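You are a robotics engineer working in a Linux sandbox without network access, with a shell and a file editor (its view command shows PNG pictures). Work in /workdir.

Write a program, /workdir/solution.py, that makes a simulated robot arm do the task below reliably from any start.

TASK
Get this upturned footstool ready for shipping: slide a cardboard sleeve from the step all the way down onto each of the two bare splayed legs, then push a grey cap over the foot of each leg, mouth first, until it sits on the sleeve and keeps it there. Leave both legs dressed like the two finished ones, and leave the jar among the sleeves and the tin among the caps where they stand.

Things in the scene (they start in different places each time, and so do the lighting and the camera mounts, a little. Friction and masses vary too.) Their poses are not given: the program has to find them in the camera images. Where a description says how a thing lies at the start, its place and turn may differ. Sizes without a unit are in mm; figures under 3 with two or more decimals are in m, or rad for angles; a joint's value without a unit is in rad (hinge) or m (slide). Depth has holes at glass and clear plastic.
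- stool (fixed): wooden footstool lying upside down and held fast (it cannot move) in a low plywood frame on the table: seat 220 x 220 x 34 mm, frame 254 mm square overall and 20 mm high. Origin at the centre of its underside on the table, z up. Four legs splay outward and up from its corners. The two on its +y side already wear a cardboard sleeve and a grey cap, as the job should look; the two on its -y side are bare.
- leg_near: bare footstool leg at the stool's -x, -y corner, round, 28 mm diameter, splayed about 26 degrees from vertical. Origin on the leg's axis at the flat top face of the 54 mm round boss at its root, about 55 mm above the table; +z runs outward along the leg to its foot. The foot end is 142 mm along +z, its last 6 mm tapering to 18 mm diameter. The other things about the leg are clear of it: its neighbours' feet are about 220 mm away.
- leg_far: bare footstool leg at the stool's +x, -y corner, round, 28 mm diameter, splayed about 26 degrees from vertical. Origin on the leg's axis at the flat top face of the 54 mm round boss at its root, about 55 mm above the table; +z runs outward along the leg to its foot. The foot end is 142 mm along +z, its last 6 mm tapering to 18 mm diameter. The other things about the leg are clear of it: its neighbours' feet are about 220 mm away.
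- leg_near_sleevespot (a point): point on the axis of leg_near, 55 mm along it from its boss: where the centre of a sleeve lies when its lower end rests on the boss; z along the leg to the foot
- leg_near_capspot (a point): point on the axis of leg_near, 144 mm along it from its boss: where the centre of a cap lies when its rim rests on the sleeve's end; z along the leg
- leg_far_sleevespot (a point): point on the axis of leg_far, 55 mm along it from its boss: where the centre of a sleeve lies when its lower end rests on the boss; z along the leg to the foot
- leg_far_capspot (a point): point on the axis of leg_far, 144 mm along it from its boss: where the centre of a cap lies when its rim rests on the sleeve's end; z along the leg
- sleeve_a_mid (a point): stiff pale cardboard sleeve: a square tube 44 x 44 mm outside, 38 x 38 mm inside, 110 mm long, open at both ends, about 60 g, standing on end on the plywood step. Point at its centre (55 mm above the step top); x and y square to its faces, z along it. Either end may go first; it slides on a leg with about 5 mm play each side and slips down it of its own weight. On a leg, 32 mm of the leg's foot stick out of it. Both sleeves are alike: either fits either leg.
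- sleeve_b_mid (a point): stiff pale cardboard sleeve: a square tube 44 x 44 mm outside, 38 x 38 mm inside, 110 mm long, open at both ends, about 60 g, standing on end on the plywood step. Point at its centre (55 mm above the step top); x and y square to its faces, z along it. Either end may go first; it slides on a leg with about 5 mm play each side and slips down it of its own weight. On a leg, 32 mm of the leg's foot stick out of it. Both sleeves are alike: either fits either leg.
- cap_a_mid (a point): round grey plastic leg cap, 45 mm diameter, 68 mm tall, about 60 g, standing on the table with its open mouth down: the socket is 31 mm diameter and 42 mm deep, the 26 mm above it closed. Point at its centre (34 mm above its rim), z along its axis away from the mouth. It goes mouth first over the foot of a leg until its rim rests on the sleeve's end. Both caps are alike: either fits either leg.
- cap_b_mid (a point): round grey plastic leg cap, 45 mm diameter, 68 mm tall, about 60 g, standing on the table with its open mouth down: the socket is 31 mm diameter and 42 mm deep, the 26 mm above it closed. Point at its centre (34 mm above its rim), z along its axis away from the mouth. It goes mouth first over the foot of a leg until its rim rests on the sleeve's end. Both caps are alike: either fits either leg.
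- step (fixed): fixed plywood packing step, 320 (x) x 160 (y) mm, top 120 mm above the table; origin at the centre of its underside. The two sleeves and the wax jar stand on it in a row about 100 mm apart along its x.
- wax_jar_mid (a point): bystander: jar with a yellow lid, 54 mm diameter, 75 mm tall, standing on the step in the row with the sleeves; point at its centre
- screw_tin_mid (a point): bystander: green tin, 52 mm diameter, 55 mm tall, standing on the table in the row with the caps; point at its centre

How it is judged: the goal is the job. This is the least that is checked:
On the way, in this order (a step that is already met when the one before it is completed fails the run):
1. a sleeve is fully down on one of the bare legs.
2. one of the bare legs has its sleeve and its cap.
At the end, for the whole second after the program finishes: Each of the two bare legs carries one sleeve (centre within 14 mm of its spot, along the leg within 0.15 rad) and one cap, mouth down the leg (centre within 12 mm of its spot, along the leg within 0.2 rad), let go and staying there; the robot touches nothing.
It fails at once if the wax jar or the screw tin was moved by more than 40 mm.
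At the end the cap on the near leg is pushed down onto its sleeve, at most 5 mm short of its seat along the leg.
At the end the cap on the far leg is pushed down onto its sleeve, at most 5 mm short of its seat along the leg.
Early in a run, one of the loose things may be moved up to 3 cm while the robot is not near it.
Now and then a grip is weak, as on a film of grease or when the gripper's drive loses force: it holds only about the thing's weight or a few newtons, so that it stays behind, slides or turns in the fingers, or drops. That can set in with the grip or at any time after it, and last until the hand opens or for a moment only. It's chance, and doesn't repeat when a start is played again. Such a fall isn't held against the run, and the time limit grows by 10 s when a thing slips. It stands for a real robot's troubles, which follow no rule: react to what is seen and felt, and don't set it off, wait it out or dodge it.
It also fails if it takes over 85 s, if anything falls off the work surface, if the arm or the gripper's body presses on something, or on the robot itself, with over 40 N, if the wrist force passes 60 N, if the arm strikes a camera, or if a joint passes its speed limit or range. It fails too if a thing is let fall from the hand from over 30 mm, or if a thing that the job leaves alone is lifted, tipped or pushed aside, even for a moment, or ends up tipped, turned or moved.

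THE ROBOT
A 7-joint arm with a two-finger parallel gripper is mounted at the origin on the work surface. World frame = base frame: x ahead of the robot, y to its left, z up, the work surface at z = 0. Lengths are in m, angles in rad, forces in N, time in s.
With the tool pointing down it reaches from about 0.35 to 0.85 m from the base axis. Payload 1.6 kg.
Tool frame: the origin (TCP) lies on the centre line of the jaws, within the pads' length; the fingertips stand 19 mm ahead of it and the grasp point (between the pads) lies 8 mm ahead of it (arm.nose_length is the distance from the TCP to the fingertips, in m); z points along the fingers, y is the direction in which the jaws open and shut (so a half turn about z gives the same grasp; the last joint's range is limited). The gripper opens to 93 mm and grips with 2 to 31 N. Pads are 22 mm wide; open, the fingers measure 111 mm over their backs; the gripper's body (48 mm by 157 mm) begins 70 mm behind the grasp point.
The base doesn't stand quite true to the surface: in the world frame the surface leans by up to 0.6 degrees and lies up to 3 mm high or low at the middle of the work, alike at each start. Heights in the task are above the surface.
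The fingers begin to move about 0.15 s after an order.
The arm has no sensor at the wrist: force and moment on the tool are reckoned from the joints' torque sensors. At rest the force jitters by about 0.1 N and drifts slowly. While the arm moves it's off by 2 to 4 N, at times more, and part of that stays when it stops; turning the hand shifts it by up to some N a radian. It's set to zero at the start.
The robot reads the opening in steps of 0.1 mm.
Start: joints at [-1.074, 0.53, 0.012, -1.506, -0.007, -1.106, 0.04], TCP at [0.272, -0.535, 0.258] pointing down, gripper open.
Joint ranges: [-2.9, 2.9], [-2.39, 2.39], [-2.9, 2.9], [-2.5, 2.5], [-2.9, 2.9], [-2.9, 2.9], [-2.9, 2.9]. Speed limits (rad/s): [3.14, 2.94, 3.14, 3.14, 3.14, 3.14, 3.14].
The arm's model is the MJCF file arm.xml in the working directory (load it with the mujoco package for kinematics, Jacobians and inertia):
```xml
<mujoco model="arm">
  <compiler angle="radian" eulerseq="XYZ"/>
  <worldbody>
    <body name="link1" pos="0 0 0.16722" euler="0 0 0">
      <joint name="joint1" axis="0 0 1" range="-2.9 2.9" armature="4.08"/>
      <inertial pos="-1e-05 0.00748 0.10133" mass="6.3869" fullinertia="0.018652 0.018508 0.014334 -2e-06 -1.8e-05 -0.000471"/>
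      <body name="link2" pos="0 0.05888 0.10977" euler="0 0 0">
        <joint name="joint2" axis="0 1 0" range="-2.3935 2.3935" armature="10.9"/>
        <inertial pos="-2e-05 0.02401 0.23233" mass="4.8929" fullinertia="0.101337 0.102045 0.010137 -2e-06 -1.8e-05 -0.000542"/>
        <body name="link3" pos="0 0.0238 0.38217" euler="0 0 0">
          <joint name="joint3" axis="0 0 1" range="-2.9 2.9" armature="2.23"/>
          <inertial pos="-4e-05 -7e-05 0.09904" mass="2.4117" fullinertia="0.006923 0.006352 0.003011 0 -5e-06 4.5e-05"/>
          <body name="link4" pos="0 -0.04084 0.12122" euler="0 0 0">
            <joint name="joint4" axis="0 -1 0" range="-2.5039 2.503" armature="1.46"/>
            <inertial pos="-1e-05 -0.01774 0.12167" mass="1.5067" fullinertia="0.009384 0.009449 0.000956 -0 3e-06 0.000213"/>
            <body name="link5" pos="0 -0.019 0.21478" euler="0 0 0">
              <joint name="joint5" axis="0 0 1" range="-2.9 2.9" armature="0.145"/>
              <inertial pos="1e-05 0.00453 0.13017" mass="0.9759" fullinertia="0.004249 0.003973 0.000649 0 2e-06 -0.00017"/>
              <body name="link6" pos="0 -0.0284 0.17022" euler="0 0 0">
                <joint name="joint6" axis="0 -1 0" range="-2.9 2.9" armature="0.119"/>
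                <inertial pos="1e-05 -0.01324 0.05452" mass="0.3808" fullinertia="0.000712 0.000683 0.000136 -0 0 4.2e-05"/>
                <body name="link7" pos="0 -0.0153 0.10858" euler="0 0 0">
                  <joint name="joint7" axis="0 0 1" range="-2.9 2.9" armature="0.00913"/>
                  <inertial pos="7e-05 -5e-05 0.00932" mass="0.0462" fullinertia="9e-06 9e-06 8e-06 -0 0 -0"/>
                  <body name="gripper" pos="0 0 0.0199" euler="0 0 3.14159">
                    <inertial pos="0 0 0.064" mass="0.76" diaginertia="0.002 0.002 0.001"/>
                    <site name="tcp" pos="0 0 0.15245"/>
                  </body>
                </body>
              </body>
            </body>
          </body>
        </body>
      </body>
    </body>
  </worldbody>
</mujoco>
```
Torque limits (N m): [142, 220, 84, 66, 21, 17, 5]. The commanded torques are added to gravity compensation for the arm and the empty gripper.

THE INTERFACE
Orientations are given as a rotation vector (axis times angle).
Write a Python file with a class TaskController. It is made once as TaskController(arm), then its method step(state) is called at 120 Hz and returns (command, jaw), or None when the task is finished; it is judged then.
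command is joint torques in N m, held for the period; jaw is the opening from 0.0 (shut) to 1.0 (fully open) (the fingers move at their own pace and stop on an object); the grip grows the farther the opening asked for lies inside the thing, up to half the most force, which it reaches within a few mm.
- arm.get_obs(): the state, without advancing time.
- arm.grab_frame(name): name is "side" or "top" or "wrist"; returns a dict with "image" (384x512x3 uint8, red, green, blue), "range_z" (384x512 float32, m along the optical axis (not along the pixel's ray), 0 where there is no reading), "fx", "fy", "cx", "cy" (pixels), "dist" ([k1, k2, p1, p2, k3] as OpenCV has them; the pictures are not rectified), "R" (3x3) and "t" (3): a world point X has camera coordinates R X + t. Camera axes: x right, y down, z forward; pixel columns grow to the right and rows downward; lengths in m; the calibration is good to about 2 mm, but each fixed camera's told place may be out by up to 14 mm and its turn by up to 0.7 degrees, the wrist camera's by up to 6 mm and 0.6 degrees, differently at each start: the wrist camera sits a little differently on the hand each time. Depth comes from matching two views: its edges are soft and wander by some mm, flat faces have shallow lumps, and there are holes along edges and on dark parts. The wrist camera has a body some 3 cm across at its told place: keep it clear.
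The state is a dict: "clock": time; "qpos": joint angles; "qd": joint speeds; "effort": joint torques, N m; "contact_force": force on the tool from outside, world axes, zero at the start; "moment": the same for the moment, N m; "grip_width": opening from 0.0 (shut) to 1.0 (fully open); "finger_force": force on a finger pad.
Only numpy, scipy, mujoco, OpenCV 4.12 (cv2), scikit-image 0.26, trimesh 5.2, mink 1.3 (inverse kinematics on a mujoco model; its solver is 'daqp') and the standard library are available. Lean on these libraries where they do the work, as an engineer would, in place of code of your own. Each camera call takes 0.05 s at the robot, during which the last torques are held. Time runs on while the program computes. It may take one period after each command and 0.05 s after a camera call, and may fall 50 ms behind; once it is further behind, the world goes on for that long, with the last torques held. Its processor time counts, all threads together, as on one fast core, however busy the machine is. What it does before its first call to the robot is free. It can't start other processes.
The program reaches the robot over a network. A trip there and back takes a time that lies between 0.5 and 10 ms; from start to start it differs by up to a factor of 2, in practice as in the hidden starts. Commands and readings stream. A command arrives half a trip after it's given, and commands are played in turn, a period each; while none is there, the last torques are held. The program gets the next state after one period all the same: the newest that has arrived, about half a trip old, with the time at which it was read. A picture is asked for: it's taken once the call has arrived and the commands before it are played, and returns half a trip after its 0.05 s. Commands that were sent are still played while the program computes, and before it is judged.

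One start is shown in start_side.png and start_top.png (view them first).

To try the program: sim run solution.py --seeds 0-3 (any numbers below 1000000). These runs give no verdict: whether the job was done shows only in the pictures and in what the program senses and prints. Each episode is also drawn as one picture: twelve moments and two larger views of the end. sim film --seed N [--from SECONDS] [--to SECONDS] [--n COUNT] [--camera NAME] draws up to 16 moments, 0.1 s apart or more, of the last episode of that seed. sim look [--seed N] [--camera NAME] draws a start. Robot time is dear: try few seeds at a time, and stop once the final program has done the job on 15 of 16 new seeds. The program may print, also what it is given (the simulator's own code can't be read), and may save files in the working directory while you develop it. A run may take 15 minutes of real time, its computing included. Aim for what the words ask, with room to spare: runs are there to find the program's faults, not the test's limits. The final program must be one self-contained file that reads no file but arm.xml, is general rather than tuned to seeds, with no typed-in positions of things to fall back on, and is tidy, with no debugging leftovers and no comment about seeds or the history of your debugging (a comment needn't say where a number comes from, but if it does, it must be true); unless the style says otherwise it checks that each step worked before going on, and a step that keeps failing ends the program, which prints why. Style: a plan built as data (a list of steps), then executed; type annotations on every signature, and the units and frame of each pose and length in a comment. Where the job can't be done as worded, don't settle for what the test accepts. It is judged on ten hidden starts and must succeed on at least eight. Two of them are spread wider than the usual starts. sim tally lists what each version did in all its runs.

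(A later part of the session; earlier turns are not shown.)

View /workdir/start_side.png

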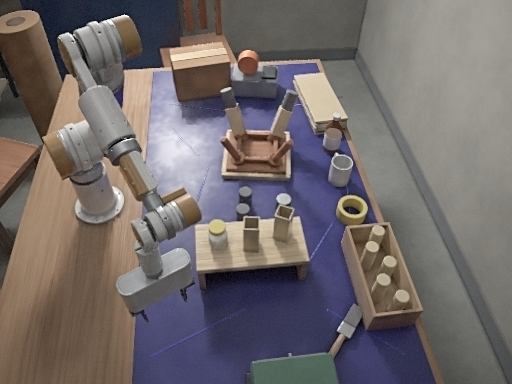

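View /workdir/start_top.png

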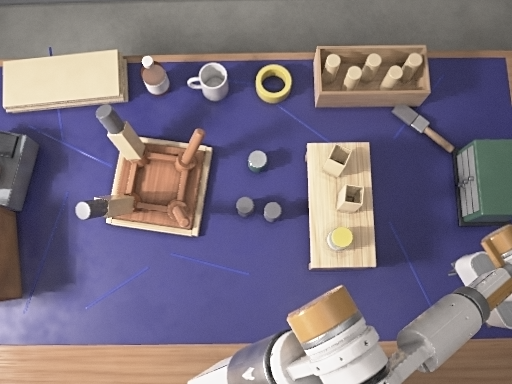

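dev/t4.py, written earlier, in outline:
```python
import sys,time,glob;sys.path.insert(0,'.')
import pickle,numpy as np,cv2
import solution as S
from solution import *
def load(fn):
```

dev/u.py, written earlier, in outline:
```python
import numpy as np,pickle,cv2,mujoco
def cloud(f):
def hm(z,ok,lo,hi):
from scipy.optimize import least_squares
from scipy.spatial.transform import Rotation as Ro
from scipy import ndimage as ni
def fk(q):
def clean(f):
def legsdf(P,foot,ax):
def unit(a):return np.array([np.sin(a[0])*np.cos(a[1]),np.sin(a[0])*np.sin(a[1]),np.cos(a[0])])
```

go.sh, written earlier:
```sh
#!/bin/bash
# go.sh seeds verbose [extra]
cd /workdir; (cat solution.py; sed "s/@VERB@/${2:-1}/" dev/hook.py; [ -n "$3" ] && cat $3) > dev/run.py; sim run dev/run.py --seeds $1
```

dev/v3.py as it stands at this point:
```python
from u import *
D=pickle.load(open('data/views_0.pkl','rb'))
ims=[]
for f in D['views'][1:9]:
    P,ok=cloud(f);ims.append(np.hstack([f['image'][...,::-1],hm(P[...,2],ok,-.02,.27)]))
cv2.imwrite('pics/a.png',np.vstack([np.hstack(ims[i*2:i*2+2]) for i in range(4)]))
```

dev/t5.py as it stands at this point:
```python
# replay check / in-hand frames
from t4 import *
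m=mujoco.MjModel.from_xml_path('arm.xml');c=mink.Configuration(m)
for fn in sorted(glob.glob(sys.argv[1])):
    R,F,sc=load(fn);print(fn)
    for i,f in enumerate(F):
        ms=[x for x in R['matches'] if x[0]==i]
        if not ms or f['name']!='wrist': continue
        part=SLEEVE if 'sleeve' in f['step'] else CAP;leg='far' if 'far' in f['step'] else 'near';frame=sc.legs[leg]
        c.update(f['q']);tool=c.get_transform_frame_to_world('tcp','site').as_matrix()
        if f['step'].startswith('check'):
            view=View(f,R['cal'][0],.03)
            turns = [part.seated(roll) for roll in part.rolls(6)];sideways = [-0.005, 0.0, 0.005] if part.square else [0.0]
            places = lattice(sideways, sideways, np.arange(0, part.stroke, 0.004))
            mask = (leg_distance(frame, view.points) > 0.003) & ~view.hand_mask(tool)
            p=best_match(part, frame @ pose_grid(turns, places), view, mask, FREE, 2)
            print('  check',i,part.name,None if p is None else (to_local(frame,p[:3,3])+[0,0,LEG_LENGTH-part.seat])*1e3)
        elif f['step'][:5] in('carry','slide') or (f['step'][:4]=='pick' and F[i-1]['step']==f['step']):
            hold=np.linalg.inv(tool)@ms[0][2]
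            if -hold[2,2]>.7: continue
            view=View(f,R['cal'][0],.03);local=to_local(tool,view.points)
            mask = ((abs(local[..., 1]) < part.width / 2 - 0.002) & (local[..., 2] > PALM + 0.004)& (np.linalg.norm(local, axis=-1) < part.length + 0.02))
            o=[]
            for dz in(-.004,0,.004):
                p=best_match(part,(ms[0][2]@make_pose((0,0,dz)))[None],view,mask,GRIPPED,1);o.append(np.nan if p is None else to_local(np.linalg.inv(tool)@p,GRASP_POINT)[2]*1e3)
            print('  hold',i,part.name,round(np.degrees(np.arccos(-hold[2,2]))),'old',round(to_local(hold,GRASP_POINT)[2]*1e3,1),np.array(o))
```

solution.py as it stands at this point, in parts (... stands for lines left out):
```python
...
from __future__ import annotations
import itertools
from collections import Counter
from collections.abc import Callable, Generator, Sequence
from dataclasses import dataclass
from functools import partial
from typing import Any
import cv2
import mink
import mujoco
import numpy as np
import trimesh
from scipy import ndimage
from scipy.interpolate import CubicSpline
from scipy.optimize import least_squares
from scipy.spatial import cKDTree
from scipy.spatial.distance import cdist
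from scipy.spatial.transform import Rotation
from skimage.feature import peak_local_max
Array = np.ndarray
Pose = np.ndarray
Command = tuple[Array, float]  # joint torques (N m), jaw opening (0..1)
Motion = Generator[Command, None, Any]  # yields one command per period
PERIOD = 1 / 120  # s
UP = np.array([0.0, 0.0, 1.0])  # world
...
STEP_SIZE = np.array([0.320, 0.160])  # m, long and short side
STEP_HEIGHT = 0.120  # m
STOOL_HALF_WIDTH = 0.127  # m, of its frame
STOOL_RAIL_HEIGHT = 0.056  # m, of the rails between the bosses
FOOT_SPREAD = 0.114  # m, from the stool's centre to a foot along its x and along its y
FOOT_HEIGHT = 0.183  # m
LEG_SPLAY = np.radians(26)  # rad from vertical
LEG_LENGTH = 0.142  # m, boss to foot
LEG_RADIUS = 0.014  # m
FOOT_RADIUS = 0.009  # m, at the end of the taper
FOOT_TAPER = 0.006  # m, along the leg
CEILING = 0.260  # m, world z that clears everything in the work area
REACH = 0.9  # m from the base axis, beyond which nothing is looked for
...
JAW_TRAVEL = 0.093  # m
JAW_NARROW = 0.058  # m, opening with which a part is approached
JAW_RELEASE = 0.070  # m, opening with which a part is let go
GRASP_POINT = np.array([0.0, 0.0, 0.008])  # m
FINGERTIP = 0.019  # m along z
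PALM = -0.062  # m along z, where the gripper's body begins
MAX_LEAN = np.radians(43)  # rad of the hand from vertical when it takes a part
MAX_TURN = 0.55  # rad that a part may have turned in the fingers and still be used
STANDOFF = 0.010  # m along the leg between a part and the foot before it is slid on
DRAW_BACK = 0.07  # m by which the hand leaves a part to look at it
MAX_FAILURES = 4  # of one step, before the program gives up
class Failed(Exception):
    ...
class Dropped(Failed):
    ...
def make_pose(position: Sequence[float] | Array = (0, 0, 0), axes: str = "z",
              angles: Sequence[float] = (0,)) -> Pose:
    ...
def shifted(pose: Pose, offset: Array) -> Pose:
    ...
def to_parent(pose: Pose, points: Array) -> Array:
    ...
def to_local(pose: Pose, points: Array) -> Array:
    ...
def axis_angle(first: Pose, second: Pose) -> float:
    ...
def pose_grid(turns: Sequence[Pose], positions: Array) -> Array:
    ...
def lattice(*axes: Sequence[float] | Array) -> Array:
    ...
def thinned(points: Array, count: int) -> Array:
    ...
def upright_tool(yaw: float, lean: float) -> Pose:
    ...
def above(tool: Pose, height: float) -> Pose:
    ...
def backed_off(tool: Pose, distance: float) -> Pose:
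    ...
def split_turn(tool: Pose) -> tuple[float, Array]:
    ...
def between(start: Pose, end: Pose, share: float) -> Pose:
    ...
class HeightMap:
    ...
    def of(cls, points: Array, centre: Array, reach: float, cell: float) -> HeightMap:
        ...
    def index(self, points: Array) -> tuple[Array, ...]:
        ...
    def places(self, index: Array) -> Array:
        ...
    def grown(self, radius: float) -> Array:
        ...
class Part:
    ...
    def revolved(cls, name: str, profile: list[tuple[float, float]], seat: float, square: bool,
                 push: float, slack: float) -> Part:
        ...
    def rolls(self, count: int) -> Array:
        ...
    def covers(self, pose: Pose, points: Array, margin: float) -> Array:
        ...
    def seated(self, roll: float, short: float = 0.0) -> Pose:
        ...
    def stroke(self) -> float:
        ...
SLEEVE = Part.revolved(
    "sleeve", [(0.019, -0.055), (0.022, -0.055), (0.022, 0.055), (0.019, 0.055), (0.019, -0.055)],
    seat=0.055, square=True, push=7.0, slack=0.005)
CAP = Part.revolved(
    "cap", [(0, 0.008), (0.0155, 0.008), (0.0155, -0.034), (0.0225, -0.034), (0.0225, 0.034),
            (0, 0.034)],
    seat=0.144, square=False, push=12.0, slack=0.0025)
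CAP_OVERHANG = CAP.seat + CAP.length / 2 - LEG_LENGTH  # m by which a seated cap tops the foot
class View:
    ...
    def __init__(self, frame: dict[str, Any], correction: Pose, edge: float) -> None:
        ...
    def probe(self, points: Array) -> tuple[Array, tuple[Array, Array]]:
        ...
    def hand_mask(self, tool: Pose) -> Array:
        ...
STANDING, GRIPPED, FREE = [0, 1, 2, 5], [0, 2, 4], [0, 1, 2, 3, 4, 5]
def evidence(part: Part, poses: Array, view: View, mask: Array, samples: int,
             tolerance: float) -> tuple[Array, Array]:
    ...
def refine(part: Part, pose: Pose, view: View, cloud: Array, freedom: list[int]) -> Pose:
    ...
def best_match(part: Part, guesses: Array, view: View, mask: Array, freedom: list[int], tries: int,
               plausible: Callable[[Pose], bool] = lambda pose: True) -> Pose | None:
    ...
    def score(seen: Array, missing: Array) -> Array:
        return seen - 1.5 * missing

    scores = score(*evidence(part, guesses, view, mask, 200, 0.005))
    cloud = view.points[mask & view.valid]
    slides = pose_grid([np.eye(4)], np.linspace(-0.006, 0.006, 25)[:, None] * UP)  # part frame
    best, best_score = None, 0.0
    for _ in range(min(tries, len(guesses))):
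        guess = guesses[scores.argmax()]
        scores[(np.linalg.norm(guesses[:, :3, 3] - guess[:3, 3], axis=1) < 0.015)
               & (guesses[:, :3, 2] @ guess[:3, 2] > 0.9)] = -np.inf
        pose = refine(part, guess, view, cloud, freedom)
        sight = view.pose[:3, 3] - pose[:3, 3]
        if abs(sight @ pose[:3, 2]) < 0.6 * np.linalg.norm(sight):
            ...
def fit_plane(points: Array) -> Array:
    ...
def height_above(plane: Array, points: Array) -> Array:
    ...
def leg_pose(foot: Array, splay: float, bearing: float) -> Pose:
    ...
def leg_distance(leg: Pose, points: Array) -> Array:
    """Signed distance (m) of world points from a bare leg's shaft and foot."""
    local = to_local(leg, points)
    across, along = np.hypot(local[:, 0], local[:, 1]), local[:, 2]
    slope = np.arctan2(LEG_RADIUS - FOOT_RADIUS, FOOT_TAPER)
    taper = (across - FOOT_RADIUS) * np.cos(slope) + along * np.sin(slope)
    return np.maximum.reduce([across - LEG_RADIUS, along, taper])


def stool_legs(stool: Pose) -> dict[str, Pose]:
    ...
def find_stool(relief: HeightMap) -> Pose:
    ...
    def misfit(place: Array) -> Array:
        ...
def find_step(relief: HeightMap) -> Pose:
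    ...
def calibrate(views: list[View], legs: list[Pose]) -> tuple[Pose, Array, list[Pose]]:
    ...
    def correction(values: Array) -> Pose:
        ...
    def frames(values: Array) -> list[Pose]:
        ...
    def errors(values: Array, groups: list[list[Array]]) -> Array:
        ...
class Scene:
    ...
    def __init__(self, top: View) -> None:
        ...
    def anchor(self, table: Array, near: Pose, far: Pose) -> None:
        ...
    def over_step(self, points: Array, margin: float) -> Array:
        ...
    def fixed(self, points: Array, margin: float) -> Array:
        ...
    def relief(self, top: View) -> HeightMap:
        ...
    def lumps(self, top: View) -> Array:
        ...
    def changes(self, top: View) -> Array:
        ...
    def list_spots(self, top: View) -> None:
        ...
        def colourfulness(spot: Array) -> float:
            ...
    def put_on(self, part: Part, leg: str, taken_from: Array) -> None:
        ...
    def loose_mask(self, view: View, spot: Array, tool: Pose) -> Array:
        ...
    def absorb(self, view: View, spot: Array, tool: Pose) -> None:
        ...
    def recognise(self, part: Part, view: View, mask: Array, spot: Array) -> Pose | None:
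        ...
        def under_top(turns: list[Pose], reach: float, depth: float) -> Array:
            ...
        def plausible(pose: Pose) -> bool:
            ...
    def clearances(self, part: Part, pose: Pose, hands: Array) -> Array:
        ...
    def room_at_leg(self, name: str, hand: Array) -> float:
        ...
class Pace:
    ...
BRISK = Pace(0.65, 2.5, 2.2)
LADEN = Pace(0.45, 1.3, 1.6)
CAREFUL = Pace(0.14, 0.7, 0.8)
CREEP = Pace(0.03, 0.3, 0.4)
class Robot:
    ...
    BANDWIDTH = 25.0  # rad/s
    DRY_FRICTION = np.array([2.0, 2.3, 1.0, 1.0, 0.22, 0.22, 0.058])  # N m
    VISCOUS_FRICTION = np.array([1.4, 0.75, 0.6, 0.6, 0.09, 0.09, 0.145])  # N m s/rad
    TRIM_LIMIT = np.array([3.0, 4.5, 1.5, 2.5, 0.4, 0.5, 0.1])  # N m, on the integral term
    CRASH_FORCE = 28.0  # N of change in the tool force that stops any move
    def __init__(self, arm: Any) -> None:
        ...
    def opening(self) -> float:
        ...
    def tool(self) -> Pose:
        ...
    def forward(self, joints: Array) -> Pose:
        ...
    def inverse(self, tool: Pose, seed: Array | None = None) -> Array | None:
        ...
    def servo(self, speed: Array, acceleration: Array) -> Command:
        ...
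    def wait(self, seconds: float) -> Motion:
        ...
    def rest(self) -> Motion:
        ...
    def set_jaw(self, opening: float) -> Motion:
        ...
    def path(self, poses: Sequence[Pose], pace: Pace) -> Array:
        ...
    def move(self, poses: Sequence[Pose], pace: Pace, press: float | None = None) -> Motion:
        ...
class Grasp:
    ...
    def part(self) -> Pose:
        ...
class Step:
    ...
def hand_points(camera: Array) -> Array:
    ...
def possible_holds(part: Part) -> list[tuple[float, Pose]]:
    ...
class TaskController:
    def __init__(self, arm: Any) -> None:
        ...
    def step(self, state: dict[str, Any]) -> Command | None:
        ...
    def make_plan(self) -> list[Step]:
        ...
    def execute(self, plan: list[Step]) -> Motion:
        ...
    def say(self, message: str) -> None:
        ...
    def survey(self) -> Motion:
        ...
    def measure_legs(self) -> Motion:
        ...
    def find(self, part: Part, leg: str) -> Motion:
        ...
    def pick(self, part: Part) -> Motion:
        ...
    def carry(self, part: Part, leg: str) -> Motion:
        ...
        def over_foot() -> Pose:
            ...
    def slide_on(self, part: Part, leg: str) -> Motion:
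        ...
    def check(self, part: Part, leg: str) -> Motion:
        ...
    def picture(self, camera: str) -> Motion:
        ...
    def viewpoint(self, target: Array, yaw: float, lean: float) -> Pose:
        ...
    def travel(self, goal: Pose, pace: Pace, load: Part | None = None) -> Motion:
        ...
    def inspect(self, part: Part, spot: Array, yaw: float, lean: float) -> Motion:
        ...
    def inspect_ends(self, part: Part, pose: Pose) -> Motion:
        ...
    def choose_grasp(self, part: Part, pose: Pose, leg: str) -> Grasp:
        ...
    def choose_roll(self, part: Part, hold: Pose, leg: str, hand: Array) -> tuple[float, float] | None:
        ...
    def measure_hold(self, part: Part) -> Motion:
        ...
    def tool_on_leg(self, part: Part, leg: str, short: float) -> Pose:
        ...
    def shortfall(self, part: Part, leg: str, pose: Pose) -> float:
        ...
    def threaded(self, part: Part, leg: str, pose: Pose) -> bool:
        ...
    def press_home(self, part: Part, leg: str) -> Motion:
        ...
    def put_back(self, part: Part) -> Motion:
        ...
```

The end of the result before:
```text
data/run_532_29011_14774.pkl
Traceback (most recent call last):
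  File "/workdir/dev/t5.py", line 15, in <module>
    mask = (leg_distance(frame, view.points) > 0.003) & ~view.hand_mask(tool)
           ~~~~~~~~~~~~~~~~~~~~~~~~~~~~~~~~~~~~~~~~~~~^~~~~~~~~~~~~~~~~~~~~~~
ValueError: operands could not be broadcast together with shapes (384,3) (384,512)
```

```bash
cd /workdir; sed -i 's/across, along = np.hypot(local\[:, 0\], local\[:, 1\]), local\[:, 2\]/across, along = np.hypot(local[..., 0], local[..., 1]), local[..., 2]/' solution.py; export OMP_NUM_THREADS=1 OPENBLAS_NUM_THREADS=1; python dev/t5.py 'data/run_*'
```

```text
data/run_532_29011_14774.pkl
  check 10 sleeve [-4.702  1.907 -0.829]
  check 16 sleeve [-5.776 -0.592 -0.488]
  hold 26 cap 75 old 13.6 [12.94  12.619 12.828]
  hold 27 cap 75 old 10.3 [12.284 12.284 11.948]
  hold 28 cap 75 old 11.3 [12.796 12.796 12.612]
  hold 29 cap 75 old 10.9 [12.4   12.285 12.291]
  check 30 cap [-2.937  0.717  0.774]
data/run_533_29009_14767.pkl
  check 10 sleeve [-6.3    0.618 -0.783]
  check 16 sleeve [-6.684 -0.055 -0.685]
  check 21 cap None
  check 28 cap [-2.634  0.67  -0.358]
data/run_536_29010_14695.pkl
  check 10 sleeve [-3.96   2.133 -0.931]
  check 11 sleeve [-4.063  1.878 -0.811]
  check 12 sleeve [-4.243  1.428 -0.727]
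  check 13 sleeve [-4.352  1.225 -0.865]
data/run_551_29014_14777.pkl
  check 10 sleeve [-6.274  0.785 -0.324]
  check 16 sleeve [-5.859 -0.682 -0.675]
  check 21 cap None
  hold 26 cap 83 old 0.8 [1.085 1.088 1.191]
  hold 27 cap 83 old 0.9 [1.419 1.416 1.399]
  hold 28 cap 83 old 2.5 [2.147 1.949 2.326]
  check 29 cap [-2.813  0.281  0.394]
data/run_583_24718_14664.pkl
  check 9 sleeve None
  hold 14 sleeve 62 old 31.3 [31.706 31.798 31.712]
  hold 15 sleeve 62 old 28.5 [31.941 31.557 32.084]
  hold 16 sleeve 62 old 32.0 [32.39  32.55  32.582]
  check 17 sleeve [-4.026 -0.505  0.254]
  check 23 sleeve [-5.947 -0.222 -0.841]
  check 29 cap [-1.42   0.703 -0.188]
  check 36 cap [-1.611 -0.497 -0.24 ]
data/run_601_24717_14662.pkl
  hold 16 sleeve 47 old 37.7 [36.48  36.449 36.277]
  hold 17 sleeve 48 old 37.8 [36.115 36.242 35.849]
  hold 18 sleeve 73 old 37.4 [38.214 38.184 38.142]
  hold 19 sleeve 73 old 39.4 [37.304 37.641 37.478]
  hold 20 sleeve 73 old 36.8 [37.952 37.963 37.988]
  check 21 sleeve [-4.924 -1.219 -0.746]
  hold 27 sleeve 75 old -0.3 [1.102 1.712 1.757]
  hold 28 sleeve 75 old 0.4 [2.612 2.271 2.271]
  hold 29 sleeve 75 old 4.3 [4.29  1.58  0.829]
  check 30 sleeve [-5.263  0.154 -3.455]
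```

```bash
cd /workdir; rm data/run_*; F="> \(survey\|measure\|slide\|check\|pick\|carry\)\|cal \[\|legs \[\|hold slide 0\|n=1904\|n=1 \|n=1944\|n=8 "; (cat dev/drop.py; echo "KIND='cap';WHEN=(.4,2.3);LAST=.25;JAW=.05") > dev/x.py;  dev/go.sh 10-13 1 dev/x.py | grep -v "$F\|> .*sleeve\|match.*sleeve" | cut -c1-150; (cat dev/drop.py; echo "KIND='sleeve';WHEN=(.5,2.3);LAST=.25;JAW=.05") > dev/x.py;  dev/go.sh 5,9,14,15 1 dev/x.py | grep -v "$F\|> .*cap\|match.*cap" | cut -c1-150
```

```text
seed 10: stopped at 85.00 s: out of time (85.0 s, 2.35 s of it while the program computed)
  peaks (forces smoothed over 0.04 s; joint_speed as a share of its limit): {'wrist_N': 15.35, 'joint_speed': 0.7}
  printed:
          grasp tilt 20 yaw 121 roll -45 at [ 0.4324 -0.3176  0.216 ]
     18.9 s  the sleeve is on the far leg, -0.8 mm from its seat and 0.05 rad off the leg's axis
          grasp tilt 20 yaw 87 roll 45 at [ 0.6359 -0.3038  0.2156]
     31.4 s  the sleeve is on the near leg, -0.7 mm from its seat and 0.01 rad off the leg's axis
     31.5 s  > find the cap for the far leg
          match f17 cap n=12 none
          match f17 cap n=3186 none
          match f18 cap n=130 seen 1745 miss 25 [ 0.6378 -0.0501  0.0339] [0. 0. 1.]
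          grasp tilt 20 yaw 73 roll -45 at [ 0.6386 -0.0475  0.0534]
     38.2 s  INJECT at [0.6452 0.0361 0.3172]
     39.0 s  carry the cap for the far leg: the cap has left the fingers
     40.0 s  check the cap for the far leg: it is not on the leg
     40.1 s  > find the cap for the far leg
          match f24 cap n=153 none
          match f24 cap n=4536 none
          match f25 cap n=39 none
          match f25 cap n=4014 seen 2417 miss 4 [0.7884 0.1687 0.0205] [-0.037  0.999  0.001]
          match f26 cap n=75 none
          match f26 cap n=4284 seen 2591 miss 9 [0.7884 0.167  0.0206] [-0.055  0.998 -0.018]
     50.8 s  find the cap for the far leg: there is no room to take the cap
     51.0 s  > find the cap for the far leg
          match f27 cap n=0 none
          match f27 cap n=3042 none
          match f28 cap n=123 seen 1544 miss 17 [ 0.4333 -0.1173  0.0349] [0. 0. 1.]
          grasp tilt 20 yaw 92 roll -45 at [ 0.4333 -0.1146  0.0544]
     65.3 s  the cap is on the far leg, -0.2 mm from its seat and 0.08 rad off the leg's axis
     65.3 s  > find the cap for the near leg
          match f34 cap n=0 none
          match f34 cap n=3852 none
          match f35 cap n=154 none
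          match f35 cap n=3888 none
     69.5 s  find the cap for the near leg: no cap is to be seen
     69.8 s  > find the cap for the near leg
          match f37 cap n=161 none
          match f37 cap n=4374 none
          match f38 cap n=45 none
          match f38 cap n=3816 seen 2636 miss 34 [0.7875 0.168  0.0203] [-0.025  1.    -0.001]
          match f39 cap n=75 none
          match f39 cap n=4320 seen 2539 miss 7 [0.7882 0.167  0.0203] [-0.066  0.998 -0.02 ]
          grasp tilt 88 yaw -86 roll 0 at [0.7861 0.1883 0.0278]
          hold slide 1.3 turn 0.025 w 44.6 ff 15.5 [-0.3496 -0.     22.2716]
    /workdir/data/run_532_5270_14978.pkl
seed 11: ran (75.64 s, 1.57 s of it while the program computed)
  peaks (forces smoothed over 0.04 s; joint_speed as a share of its limit): {'wrist_N': 12.48, 'joint_speed': 0.7}
  printed:
          grasp tilt 20 yaw 105 roll -45 at [ 0.3774 -0.2567  0.2164]
     18.5 s  the sleeve is on the far leg, -0.6 mm from its seat and 0.07 rad off the leg's axis
          grasp tilt 20 yaw 89 roll 45 at [ 0.573  -0.2758  0.2157]
     30.7 s  the sleeve is on the near leg, -0.7 mm from its seat and 0.02 rad off the leg's axis
     30.8 s  > find the cap for the far leg
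          match f17 cap n=131 seen 1738 miss 10 [ 0.4313 -0.0854  0.0347] [0. 0. 1.]
          grasp tilt 20 yaw 74 roll -45 at [ 0.4321 -0.0827  0.0543]
     36.0 s  INJECT at [ 0.4464 -0.0775  0.3141]
     37.8 s  carry the cap for the far leg: the cap has left the fingers
     38.9 s  check the cap for the far leg: it is not on the leg
     38.9 s  > find the cap for the far leg
          match f23 cap n=122 seen 944 miss 22 [ 0.6018 -0.1646  0.0347] [0. 0. 1.]
          grasp tilt 20 yaw 81 roll -45 at [ 0.6022 -0.1619  0.0542]
     52.5 s  the cap is on the far leg, -0.1 mm from its seat and 0.12 rad off the leg's axis
     52.5 s  > find the cap for the near leg
          match f29 cap n=0 none
          match f29 cap n=2880 seen 2422 miss 16 [0.195  0.016  0.0232] [ 0.112 -0.994 -0.003]
          match f30 cap n=0 none
          match f30 cap n=2592 seen 2401 miss 64 [0.1952 0.0151 0.0228] [ 0.094 -0.996  0.001]
     55.8 s  find the cap for the near leg: there is no room to take the cap
     55.9 s  > find the cap for the near leg
          match f31 cap n=0 none
          match f31 cap n=3240 none
          match f32 cap n=0 none
          match f32 cap n=0 none
          match f33 cap n=0 none
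          match f33 cap n=0 none
          match f34 cap n=0 none
          match f34 cap n=0 none
     62.0 s  find the cap for the near leg: no cap is to be seen
     62.1 s  > find the cap for the near leg
          match f36 cap n=0 none
          match f36 cap n=2808 seen 2334 miss 11 [0.1948 0.0141 0.023 ] [ 0.05  -0.999  0.015]
          match f37 cap n=0 none
          match f37 cap n=2844 seen 2219 miss 39 [0.1953 0.0139 0.023 ] [ 0.104 -0.995  0.014]
     67.9 s  find the cap for the near leg: there is no room to take the cap
     68.1 s  > find the cap for the near leg
          match f38 cap n=0 none
          match f38 cap n=3258 none
          match f39 cap n=0 none
          match f39 cap n=216 none
          match f40 cap n=0 none
          match f40 cap n=3384 none
          match f41 cap n=0 none
          match f41 cap n=0 none
     74.1 s  find the cap for the near leg: no cap is to be seen
     74.1 s  giving up: 'find the cap for the near leg' keeps failing
    /workdir/data/run_551_5272_14979.pkl
seed 12: ran (85.95 s, 1.56 s of it while the program computed)
  peaks (forces smoothed over 0.04 s; joint_speed as a share of its limit): {'wrist_N': 12.9, 'joint_speed': 0.7}
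  printed:
          grasp tilt 20 yaw 89 roll -45 at [ 0.438  -0.2998  0.2165]
     19.1 s  the sleeve is on the far leg, -0.7 mm from its seat and 0.04 rad off the leg's axis
          grasp tilt 20 yaw 93 roll 45 at [ 0.531  -0.2941  0.2164]
     30.9 s  the sleeve is on the near leg, -0.6 mm from its seat and 0.01 rad off the leg's axis
     30.9 s  > find the cap for the far leg
          match f17 cap n=149 seen 1814 miss 20 [ 0.5777 -0.1252  0.0345] [0. 0. 1.]
          grasp tilt 20 yaw 13 roll -45 at [ 0.5804 -0.1246  0.054 ]
     36.3 s  INJECT at [ 0.5852 -0.1155  0.3091]
     37.8 s  carry the cap for the far leg: the cap has left the fingers
     38.9 s  check the cap for the far leg: it is not on the leg
     38.9 s  > find the cap for the far leg
          match f23 cap n=3 none
          match f23 cap n=3762 seen 2450 miss 30 [ 0.8229 -0.0807  0.0216] [-0.533  0.846  0.005]
          match f24 cap n=0 none
          match f24 cap n=3726 seen 2395 miss 54 [ 0.8234 -0.081   0.0215] [ 0.542 -0.84  -0.018]
     45.1 s  find the cap for the far leg: there is no room to take the cap
     45.4 s  > find the cap for the far leg
          match f25 cap n=121 seen 1675 miss 5 [ 0.5235 -0.128   0.0346] [0. 0. 1.]
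          grasp tilt 20 yaw 92 roll -45 at [ 0.5234 -0.1253  0.0541]
     57.2 s  the cap is on the far leg, -0.3 mm from its seat and 0.07 rad off the leg's axis
     57.2 s  > find the cap for the near leg
          match f31 cap n=0 none
          match f31 cap n=3078 none
          match f32 cap n=161 none
          match f32 cap n=4680 none
          match f33 cap n=10 none
          match f33 cap n=0 none
          match f34 cap n=13 none
          match f34 cap n=0 none
     63.5 s  find the cap for the near leg: no cap is to be seen
     63.6 s  > find the cap for the near leg
          match f36 cap n=2 none
          match f36 cap n=3888 seen 2634 miss 27 [ 0.8235 -0.0805  0.0217] [-0.538  0.843 -0.009]
          match f37 cap n=0 none
          match f37 cap n=3582 seen 2365 miss 51 [ 0.8218 -0.0793  0.0214] [-0.538  0.843  0.025]
          grasp tilt 88 yaw -58 roll 0 at [ 0.8146 -0.0696  0.0296]
    /workdir/data/run_559_5274_14984.pkl
     84.4 s  the cap is on the near leg, -0.5 mm from its seat and 0.07 rad off the leg's axis
     84.5 s  both legs are dressed
    /workdir/data/run_559_5274_14985.pkl
seed 13: stopped at 85.00 s: out of time (85.0 s, 2.33 s of it while the program computed)
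  peaks (forces smoothed over 0.04 s; joint_speed as a share of its limit): {'wrist_N': 13.6, 'joint_speed': 0.7}
  printed:
          grasp tilt 20 yaw 101 roll -25 at [ 0.6191 -0.2995  0.2155]
     17.9 s  the sleeve is on the far leg, -0.8 mm from its seat and 0.04 rad off the leg's axis
          grasp tilt 20 yaw 79 roll 45 at [ 0.4372 -0.2556  0.2163]
     29.2 s  the sleeve is on the near leg, -0.8 mm from its seat and 0.01 rad off the leg's axis
     29.3 s  > find the cap for the far leg
          match f17 cap n=103 seen 1809 miss 10 [ 0.5163 -0.0639  0.0337] [0. 0. 1.]
          grasp tilt 20 yaw 91 roll -45 at [ 0.5162 -0.0612  0.0532]
     35.6 s  INJECT at [0.6053 0.0022 0.3157]
     37.4 s  carry the cap for the far leg: the cap has left the fingers
     38.5 s  check the cap for the far leg: it is not on the leg
     38.5 s  > find the cap for the far leg
          match f23 cap n=52 none
          match f23 cap n=4032 seen 2434 miss 9 [0.7817 0.0939 0.0204] [0.933 0.359 0.006]
          match f24 cap n=42 none
          match f24 cap n=3438 seen 2504 miss 31 [0.7802 0.0923 0.0203] [0.936 0.352 0.004]
     48.5 s  find the cap for the far leg: there is no room to take the cap
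     48.8 s  > find the cap for the far leg
          match f25 cap n=131 seen 1740 miss 15 [ 0.644  -0.1115  0.0335] [0. 0. 1.]
          grasp tilt 20 yaw 88 roll -45 at [ 0.6441 -0.1088  0.053 ]
     60.7 s  the cap is on the far leg, -0.1 mm from its seat and 0.05 rad off the leg's axis
     60.8 s  > find the cap for the near leg
          match f31 cap n=0 none
          match f31 cap n=3132 none
          match f32 cap n=146 none
          match f32 cap n=4140 none
          match f33 cap n=0 none
          match f33 cap n=3330 none
     66.1 s  find the cap for the near leg: no cap is to be seen
     66.4 s  > find the cap for the near leg
          match f35 cap n=50 none
          match f35 cap n=3096 seen 2191 miss 7 [0.7854 0.0945 0.0201] [ 0.942  0.334 -0.003]
          match f36 cap n=46 none
          match f36 cap n=3672 seen 2535 miss 28 [0.7812 0.0925 0.0205] [ 0.941  0.338 -0.002]
     74.7 s  find the cap for the near leg: there is no room to take the cap
     75.0 s  > find the cap for the near leg
          match f37 cap n=0 none
          match f37 cap n=0 none
          match f38 cap n=0 none
          match f38 cap n=3240 none
          match f39 cap n=146 none
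          match f39 cap n=4230 none
          match f40 cap n=0 none
          match f40 cap n=3870 none
          match f41 cap n=0 none
          match f41 cap n=0 none
     83.1 s  find the cap for the near leg: no cap is to be seen
     83.2 s  > find the cap for the near leg
    /workdir/data/run_588_5271_14981.pkl
seed 10 drawn, picture: /workdir/pics/film_31_10.png
seed 11 drawn, picture: /workdir/pics/film_31_11.png
seed 12 drawn, picture: /workdir/pics/film_31_12.png
seed 13 drawn, picture: /workdir/pics/film_31_13.png
4 run
seed 5: ran (75.75 s, 0.59 s of it while the program computed)
  peaks (forces smoothed over 0.04 s; joint_speed as a share of its limit): {'wrist_N': 12.72, 'joint_speed': 0.7}
  printed:
      6.5 s  > find the sleeve for the far leg
          match f5 sleeve n=1032 seen 1815 miss 0 [ 0.6431 -0.3029  0.1748] [0. 0. 1.]
          grasp tilt 20 yaw 108 roll -0 at [ 0.6423 -0.3003  0.2153]
     13.4 s  INJECT at [0.7361 0.0859 0.3165]
     18.2 s  carry the sleeve for the far leg: the sleeve cannot be made out in the fingers
     18.2 s  > find the sleeve for the far leg
          match f11 sleeve n=1098 none
          match f11 sleeve n=6858 seen 3304 miss 10 [0.7068 0.088  0.1857] [ 0.205 -0.8    0.564]
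          grasp tilt 35 yaw 119 roll -25 at [0.7127 0.0583 0.2115]
          hold slide 1.0 turn 0.068 w 43.8 ff 15.5 [ 0.9487 -0.     33.3507]
          hold slide 5.0 turn 0.085 w 43.8 ff 15.5 [ 1.5667 -0.     28.4292]
     30.3 s  the sleeve slid 5 mm and turned 0.08 rad
          hold slide 4.9 turn 0.000 w 43.8 ff 15.5 [ 1.572  -0.     33.2943]
     30.9 s  the sleeve slid 5 mm and turned 0.00 rad
     35.7 s  the sleeve is on the far leg, -1.5 mm from its seat and 0.02 rad off the leg's axis
     35.8 s  > find the sleeve for the near leg
          match f19 sleeve n=0 none
          match f19 sleeve n=2628 none
          match f20 sleeve n=978 seen 1871 miss 0 [ 0.5426 -0.3193  0.1754] [0. 0. 1.]
          grasp tilt 20 yaw 73 roll 45 at [ 0.5434 -0.3167  0.2159]
     50.0 s  the sleeve is on the near leg, -1.0 mm from its seat and 0.01 rad off the leg's axis
          grasp tilt 20 yaw 99 roll -25 at [ 0.6436 -0.083   0.0537]
     62.4 s  the cap is on the far leg, -0.3 mm from its seat and 0.01 rad off the leg's axis
          grasp tilt 20 yaw 86 roll 45 at [ 0.4827 -0.1446  0.0545]
     74.3 s  the cap is on the near leg, -0.7 mm from its seat and 0.09 rad off the leg's axis
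     74.3 s  both legs are dressed
    /workdir/data/run_601_14222_15073.pkl
seed 9: ran (74.96 s, 0.62 s of it while the program computed)
  peaks (forces smoothed over 0.04 s; joint_speed as a share of its limit): {'wrist_N': 13.09, 'joint_speed': 0.7}
  printed:
      6.5 s  > find the sleeve for the far leg
          match f5 sleeve n=1032 seen 2474 miss 0 [ 0.5136 -0.2741  0.1753] [0. 0. 1.]
          grasp tilt 20 yaw 105 roll -25 at [ 0.5129 -0.2715  0.2159]
     11.5 s  INJECT at [ 0.5128 -0.2712  0.3397]
     14.2 s  carry the sleeve for the far leg: the sleeve has left the fingers
     15.5 s  check the sleeve for the far leg: it is not on the leg
     15.5 s  > find the sleeve for the far leg
          match f11 sleeve n=0 none
          match f11 sleeve n=2592 none
          match f12 sleeve n=990 none
          match f12 sleeve n=6480 seen 4252 miss 0 [ 0.4184 -0.211   0.1434] [ 1.     0.012 -0.002]
          grasp tilt 62 yaw 1 roll -0 at [ 0.3816 -0.2114  0.1505]
          hold slide 1.3 turn 0.002 w 44.0 ff 15.4 [-0.0651  0.     31.6542]
     34.7 s  the sleeve is on the far leg, -1.7 mm from its seat and 0.02 rad off the leg's axis
     34.8 s  > find the sleeve for the near leg
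          match f18 sleeve n=924 seen 2410 miss 0 [ 0.6077 -0.2701  0.1746] [0. 0. 1.]
          grasp tilt 20 yaw 65 roll 45 at [ 0.6089 -0.2676  0.2152]
     48.9 s  the sleeve is on the near leg, -0.8 mm from its seat and 0.00 rad off the leg's axis
          grasp tilt 20 yaw 88 roll -45 at [ 0.494  -0.0802  0.0534]
     61.8 s  the cap is on the far leg, -0.3 mm from its seat and 0.01 rad off the leg's axis
          grasp tilt 20 yaw 85 roll 45 at [ 0.6081 -0.1239  0.0535]
     73.5 s  the cap is on the near leg, -0.2 mm from its seat and 0.03 rad off the leg's axis
     73.5 s  both legs are dressed
    /workdir/data/run_536_14226_15069.pkl
seed 14: ran (54.92 s, 1.26 s of it while the program computed)
  peaks (forces smoothed over 0.04 s; joint_speed as a share of its limit): {'wrist_N': 6.56, 'joint_speed': 0.7}
  printed:
      6.5 s  > find the sleeve for the far leg
          match f5 sleeve n=942 seen 1756 miss 11 [ 0.6166 -0.3729  0.1757] [0. 0. 1.]
          grasp tilt 20 yaw 90 roll -25 at [ 0.6166 -0.3702  0.2162]
          hold slide 2.6 turn 0.004 w 43.8 ff 15.5 [ 0.134  -0.     30.3594]
     12.1 s  INJECT at [ 0.6412 -0.2667  0.3539]
     13.8 s  carry the sleeve for the far leg: the sleeve has left the fingers
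     15.0 s  check the sleeve for the far leg: it is not on the leg
     15.1 s  > find the sleeve for the far leg
          match f11 sleeve n=0 none
          match f11 sleeve n=5436 seen 4260 miss 12 [0.6053 0.0397 0.0389] [-0.144  0.929  0.34 ]
     20.2 s  find the sleeve for the far leg: there is no room to take the sleeve
     20.5 s  > find the sleeve for the far leg
          match f12 sleeve n=162 none
          match f12 sleeve n=0 none
          match f13 sleeve n=0 none
          match f13 sleeve n=0 none
          match f14 sleeve n=984 seen 2738 miss 0 [ 0.4133 -0.3792  0.176 ] [0. 0. 1.]
          grasp tilt 20 yaw 65 roll -25 at [ 0.4145 -0.3767  0.2165]
     37.2 s  the sleeve is on the far leg, -1.4 mm from its seat and 0.02 rad off the leg's axis
     37.3 s  > find the sleeve for the near leg
          match f20 sleeve n=876 none
          match f20 sleeve n=3294 none
     39.7 s  find the sleeve for the near leg: no sleeve is to be seen
     39.9 s  > find the sleeve for the near leg
          match f22 sleeve n=0 none
          match f22 sleeve n=5508 seen 4095 miss 0 [0.6063 0.0369 0.0378] [-0.152  0.93   0.335]
     43.3 s  find the sleeve for the near leg: there is no room to take the sleeve
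     43.6 s  > find the sleeve for the near leg
          match f23 sleeve n=180 none
          match f23 sleeve n=0 none
          match f24 sleeve n=0 none
          match f24 sleeve n=0 none
          match f25 sleeve n=0 none
          match f25 sleeve n=0 none
          match f26 sleeve n=876 none
          match f26 sleeve n=3294 none
     49.7 s  find the sleeve for the near leg: no sleeve is to be seen
     49.9 s  > find the sleeve for the near leg
          match f28 sleeve n=0 none
          match f28 sleeve n=5436 seen 4268 miss 71 [0.6053 0.0396 0.0389] [-0.16   0.926  0.342]
     53.2 s  find the sleeve for the near leg: there is no room to take the sleeve
     53.2 s  giving up: 'find the sleeve for the near leg' keeps failing
    /workdir/data/run_558_14225_15052.pkl
seed 15: ran (50.04 s, 1.23 s of it while the program computed)
  peaks (forces smoothed over 0.04 s; joint_speed as a share of its limit): {'wrist_N': 1.86, 'joint_speed': 0.7}
  printed:
      6.4 s  > find the sleeve for the far leg
          match f5 sleeve n=978 seen 2664 miss 0 [ 0.6252 -0.2949  0.1749] [0. 0. 1.]
          grasp tilt 20 yaw 112 roll -45 at [ 0.6242 -0.2923  0.2154]
     12.4 s  INJECT at [ 0.6795 -0.0385  0.3585]
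     13.4 s  carry the sleeve for the far leg: the sleeve has left the fingers
     14.7 s  check the sleeve for the far leg: it is not on the leg
     14.7 s  > find the sleeve for the far leg
          match f11 sleeve n=0 none
          match f11 sleeve n=4644 seen 3838 miss 89 [ 0.7207 -0.0354  0.0214] [ 0.027 -1.     0.003]
     20.5 s  find the sleeve for the far leg: there is no room to take the sleeve
     20.7 s  > find the sleeve for the far leg
          match f12 sleeve n=960 seen 2400 miss 0 [ 0.5231 -0.3236  0.1754] [0. 0. 1.]
          grasp tilt 20 yaw 110 roll -45 at [ 0.5222 -0.321   0.2159]
          hold slide 2.0 turn 0.074 w 43.9 ff 10.8 [ 0.7774  0.     30.6626]
     29.6 s  the sleeve slid 2 mm and turned 0.07 rad
          hold slide 4.1 turn 0.002 w 43.9 ff 10.8 [ 0.8564  0.     34.7707]
     30.2 s  the sleeve slid 4 mm and turned 0.00 rad
          hold slide 1.2 turn 0.003 w 43.9 ff 10.8 [ 0.8348  0.     33.5465]
     35.2 s  the sleeve is on the far leg, -0.8 mm from its seat and 0.01 rad off the leg's axis
     35.2 s  > find the sleeve for the near leg
          match f20 sleeve n=906 none
          match f20 sleeve n=3348 none
     37.1 s  find the sleeve for the near leg: no sleeve is to be seen
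     37.4 s  > find the sleeve for the near leg
          match f22 sleeve n=0 none
          match f22 sleeve n=5148 seen 4583 miss 90 [ 0.7195 -0.0396  0.0214] [-0.01   1.    -0.009]
     42.1 s  find the sleeve for the near leg: there is no room to take the sleeve
     42.5 s  > find the sleeve for the near leg
          match f23 sleeve n=942 none
          match f23 sleeve n=3348 none
     44.8 s  find the sleeve for the near leg: no sleeve is to be seen
     45.1 s  > find the sleeve for the near leg
          match f25 sleeve n=0 none
          match f25 sleeve n=4788 seen 3777 miss 68 [ 0.7209 -0.0383  0.0214] [-0.011  1.    -0.003]
     48.3 s  find the sleeve for the near leg: there is no room to take the sleeve
     48.3 s  giving up: 'find the sleeve for the near leg' keeps failing
    /workdir/data/run_570_14227_15042.pkl
seed 5 drawn, picture: /workdir/pics/film_35_5.png
seed 9 drawn, picture: /workdir/pics/film_35_9.png
seed 14 drawn, picture: /workdir/pics/film_35_14.png
seed 15 drawn, picture: /workdir/pics/film_35_15.png
4 run
```

```bash
cd /workdir; cat > dev/t6.py <<'E'
from t4 import *
from u import hm
class A:
    def __init__(s,q): s.q=q
    def get_obs(s): return {'qpos':s.q}
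def replay(fn,upto,leg):
    R,F,sc=load(glob.glob(fn)[0]);T=TaskController(A(F[0]['q']));T.scene=sc;T.correction,T.mount=R['cal']
    for i,f in enumerate(F[:upto+1]):
        if f['name']=='wrist' and f['step'][:4] in('find','chec'):
            ms=[x for x in R['matches'] if x[0]==i];v=View(f,T.correction,.03)
            sc.absorb(v,ms[-1][2][:3,3] if ms else np.zeros(3),T.robot.forward(f['q']))
    part=SLEEVE if ms[-1][1]=='sleeve' else CAP;pose=ms[-1][2]
    return T,part,pose,v
if __name__=='__main__':
  ims=[]
  for fn,i,leg in [('data/run_570*',11,'far'),('data/run_558*',11,'far'),('data/run_588*',24,'far'),('data/run_559*85.pkl',24,'far'),('data/run_532*',26,'far'),('data/run_551*',30,'near')]:
    T,part,pose,v=replay(fn,i,leg);sc=T.scene
    cl=sc.clearances
    def spy(p,po,h):
        r=cl(p,po,h);print('   options',len(r),'with room',(r>0).sum(),np.unique(r));return r
    sc.clearances=spy
    try: t=time.process_time();g=T.choose_grasp(part,pose,leg);print(fn,'ok tilt',np.degrees(np.arccos(-g.hold[2,2])).round(),g.tool[:3,3],time.process_time()-t)
    except Failed as e: print(fn,e)
    H=HeightMap.of(sc.obstacles,pose[:3,3],.192,.002).heights[::-1,::-1]
    ims.append(np.hstack([v.image[...,::-1],cv2.resize(hm(H,H>0,0,.25),(384,384),interpolation=0)]))
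  cv2.imwrite('pics/a.png',np.vstack([np.hstack(ims[i:i+2]) for i in(0,2,4)]))
E
export OMP_NUM_THREADS=1 OPENBLAS_NUM_THREADS=1; python dev/t6.py
```

View /workdir/pics/a.png

```text
   options 14 with room 0 [0.]
data/run_570* there is no room to take the sleeve
   options 11 with room 0 [0.]
data/run_558* there is no room to take the sleeve
   options 52 with room 0 [0.]
data/run_588* there is no room to take the cap
   options 49 with room 6 [0.    0.002 0.004 0.006 0.01  0.014]
data/run_559*85.pkl there is no room to take the cap
   options 52 with room 1 [0.    0.002]
data/run_532* there is no room to take the cap
   options 52 with room 6 [0.    0.014]
data/run_551* there is no room to take the cap
```

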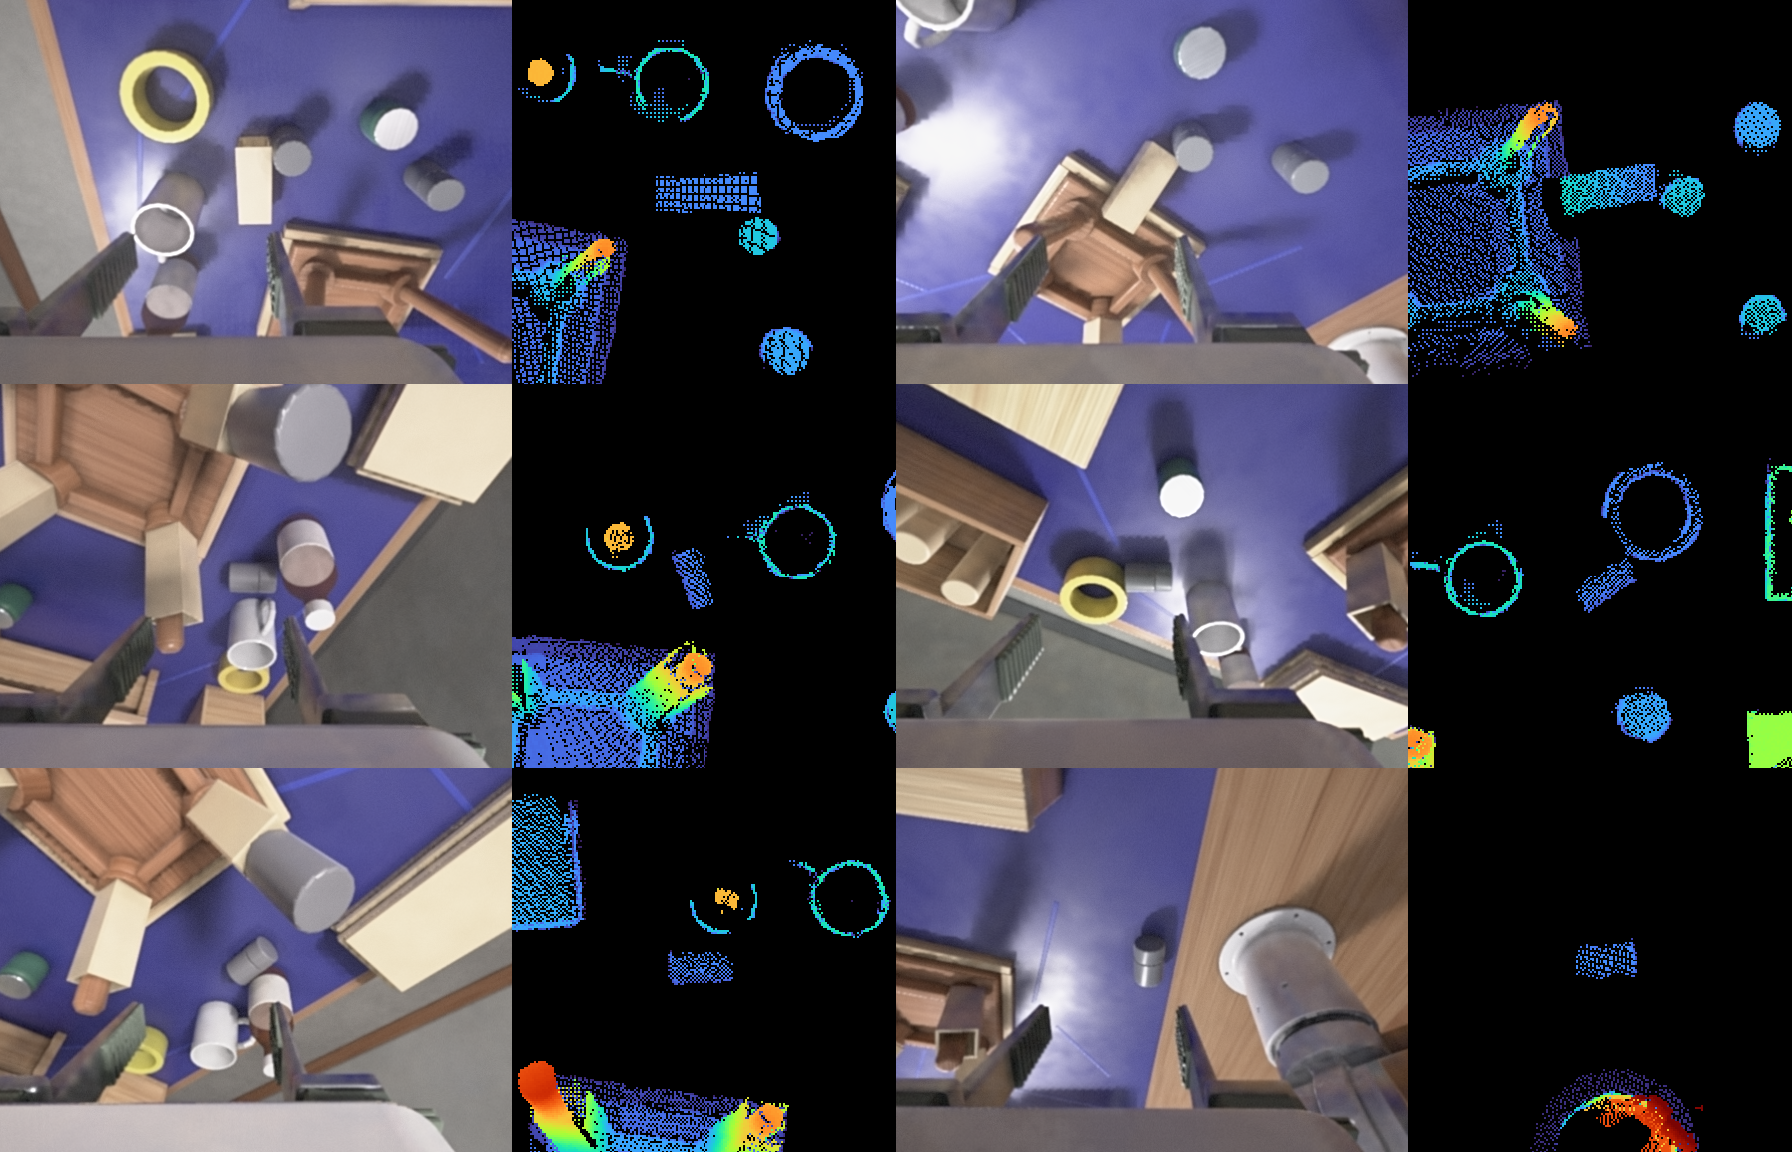

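```bash
cd /workdir; export OMP_NUM_THREADS=1 OPENBLAS_NUM_THREADS=1; sed -i 's/if -hold\[2,2\]>.7: continue/pass/' dev/t5.py; python dev/t5.py 'data/run_[56][036][016]*' > /tmp/a.txt; sed -i 's/< 0.6 \* np.linalg.norm(sight)/< 1.6 * np.linalg.norm(sight)/' solution.py;  python dev/t5.py 'data/run_[56][036][016]*' > /tmp/b.txt; paste /tmp/a.txt <(sed 's/.*\[/[/' /tmp/b.txt) | column -t -s$'\t'
```

```text
bash: column: command not found
```

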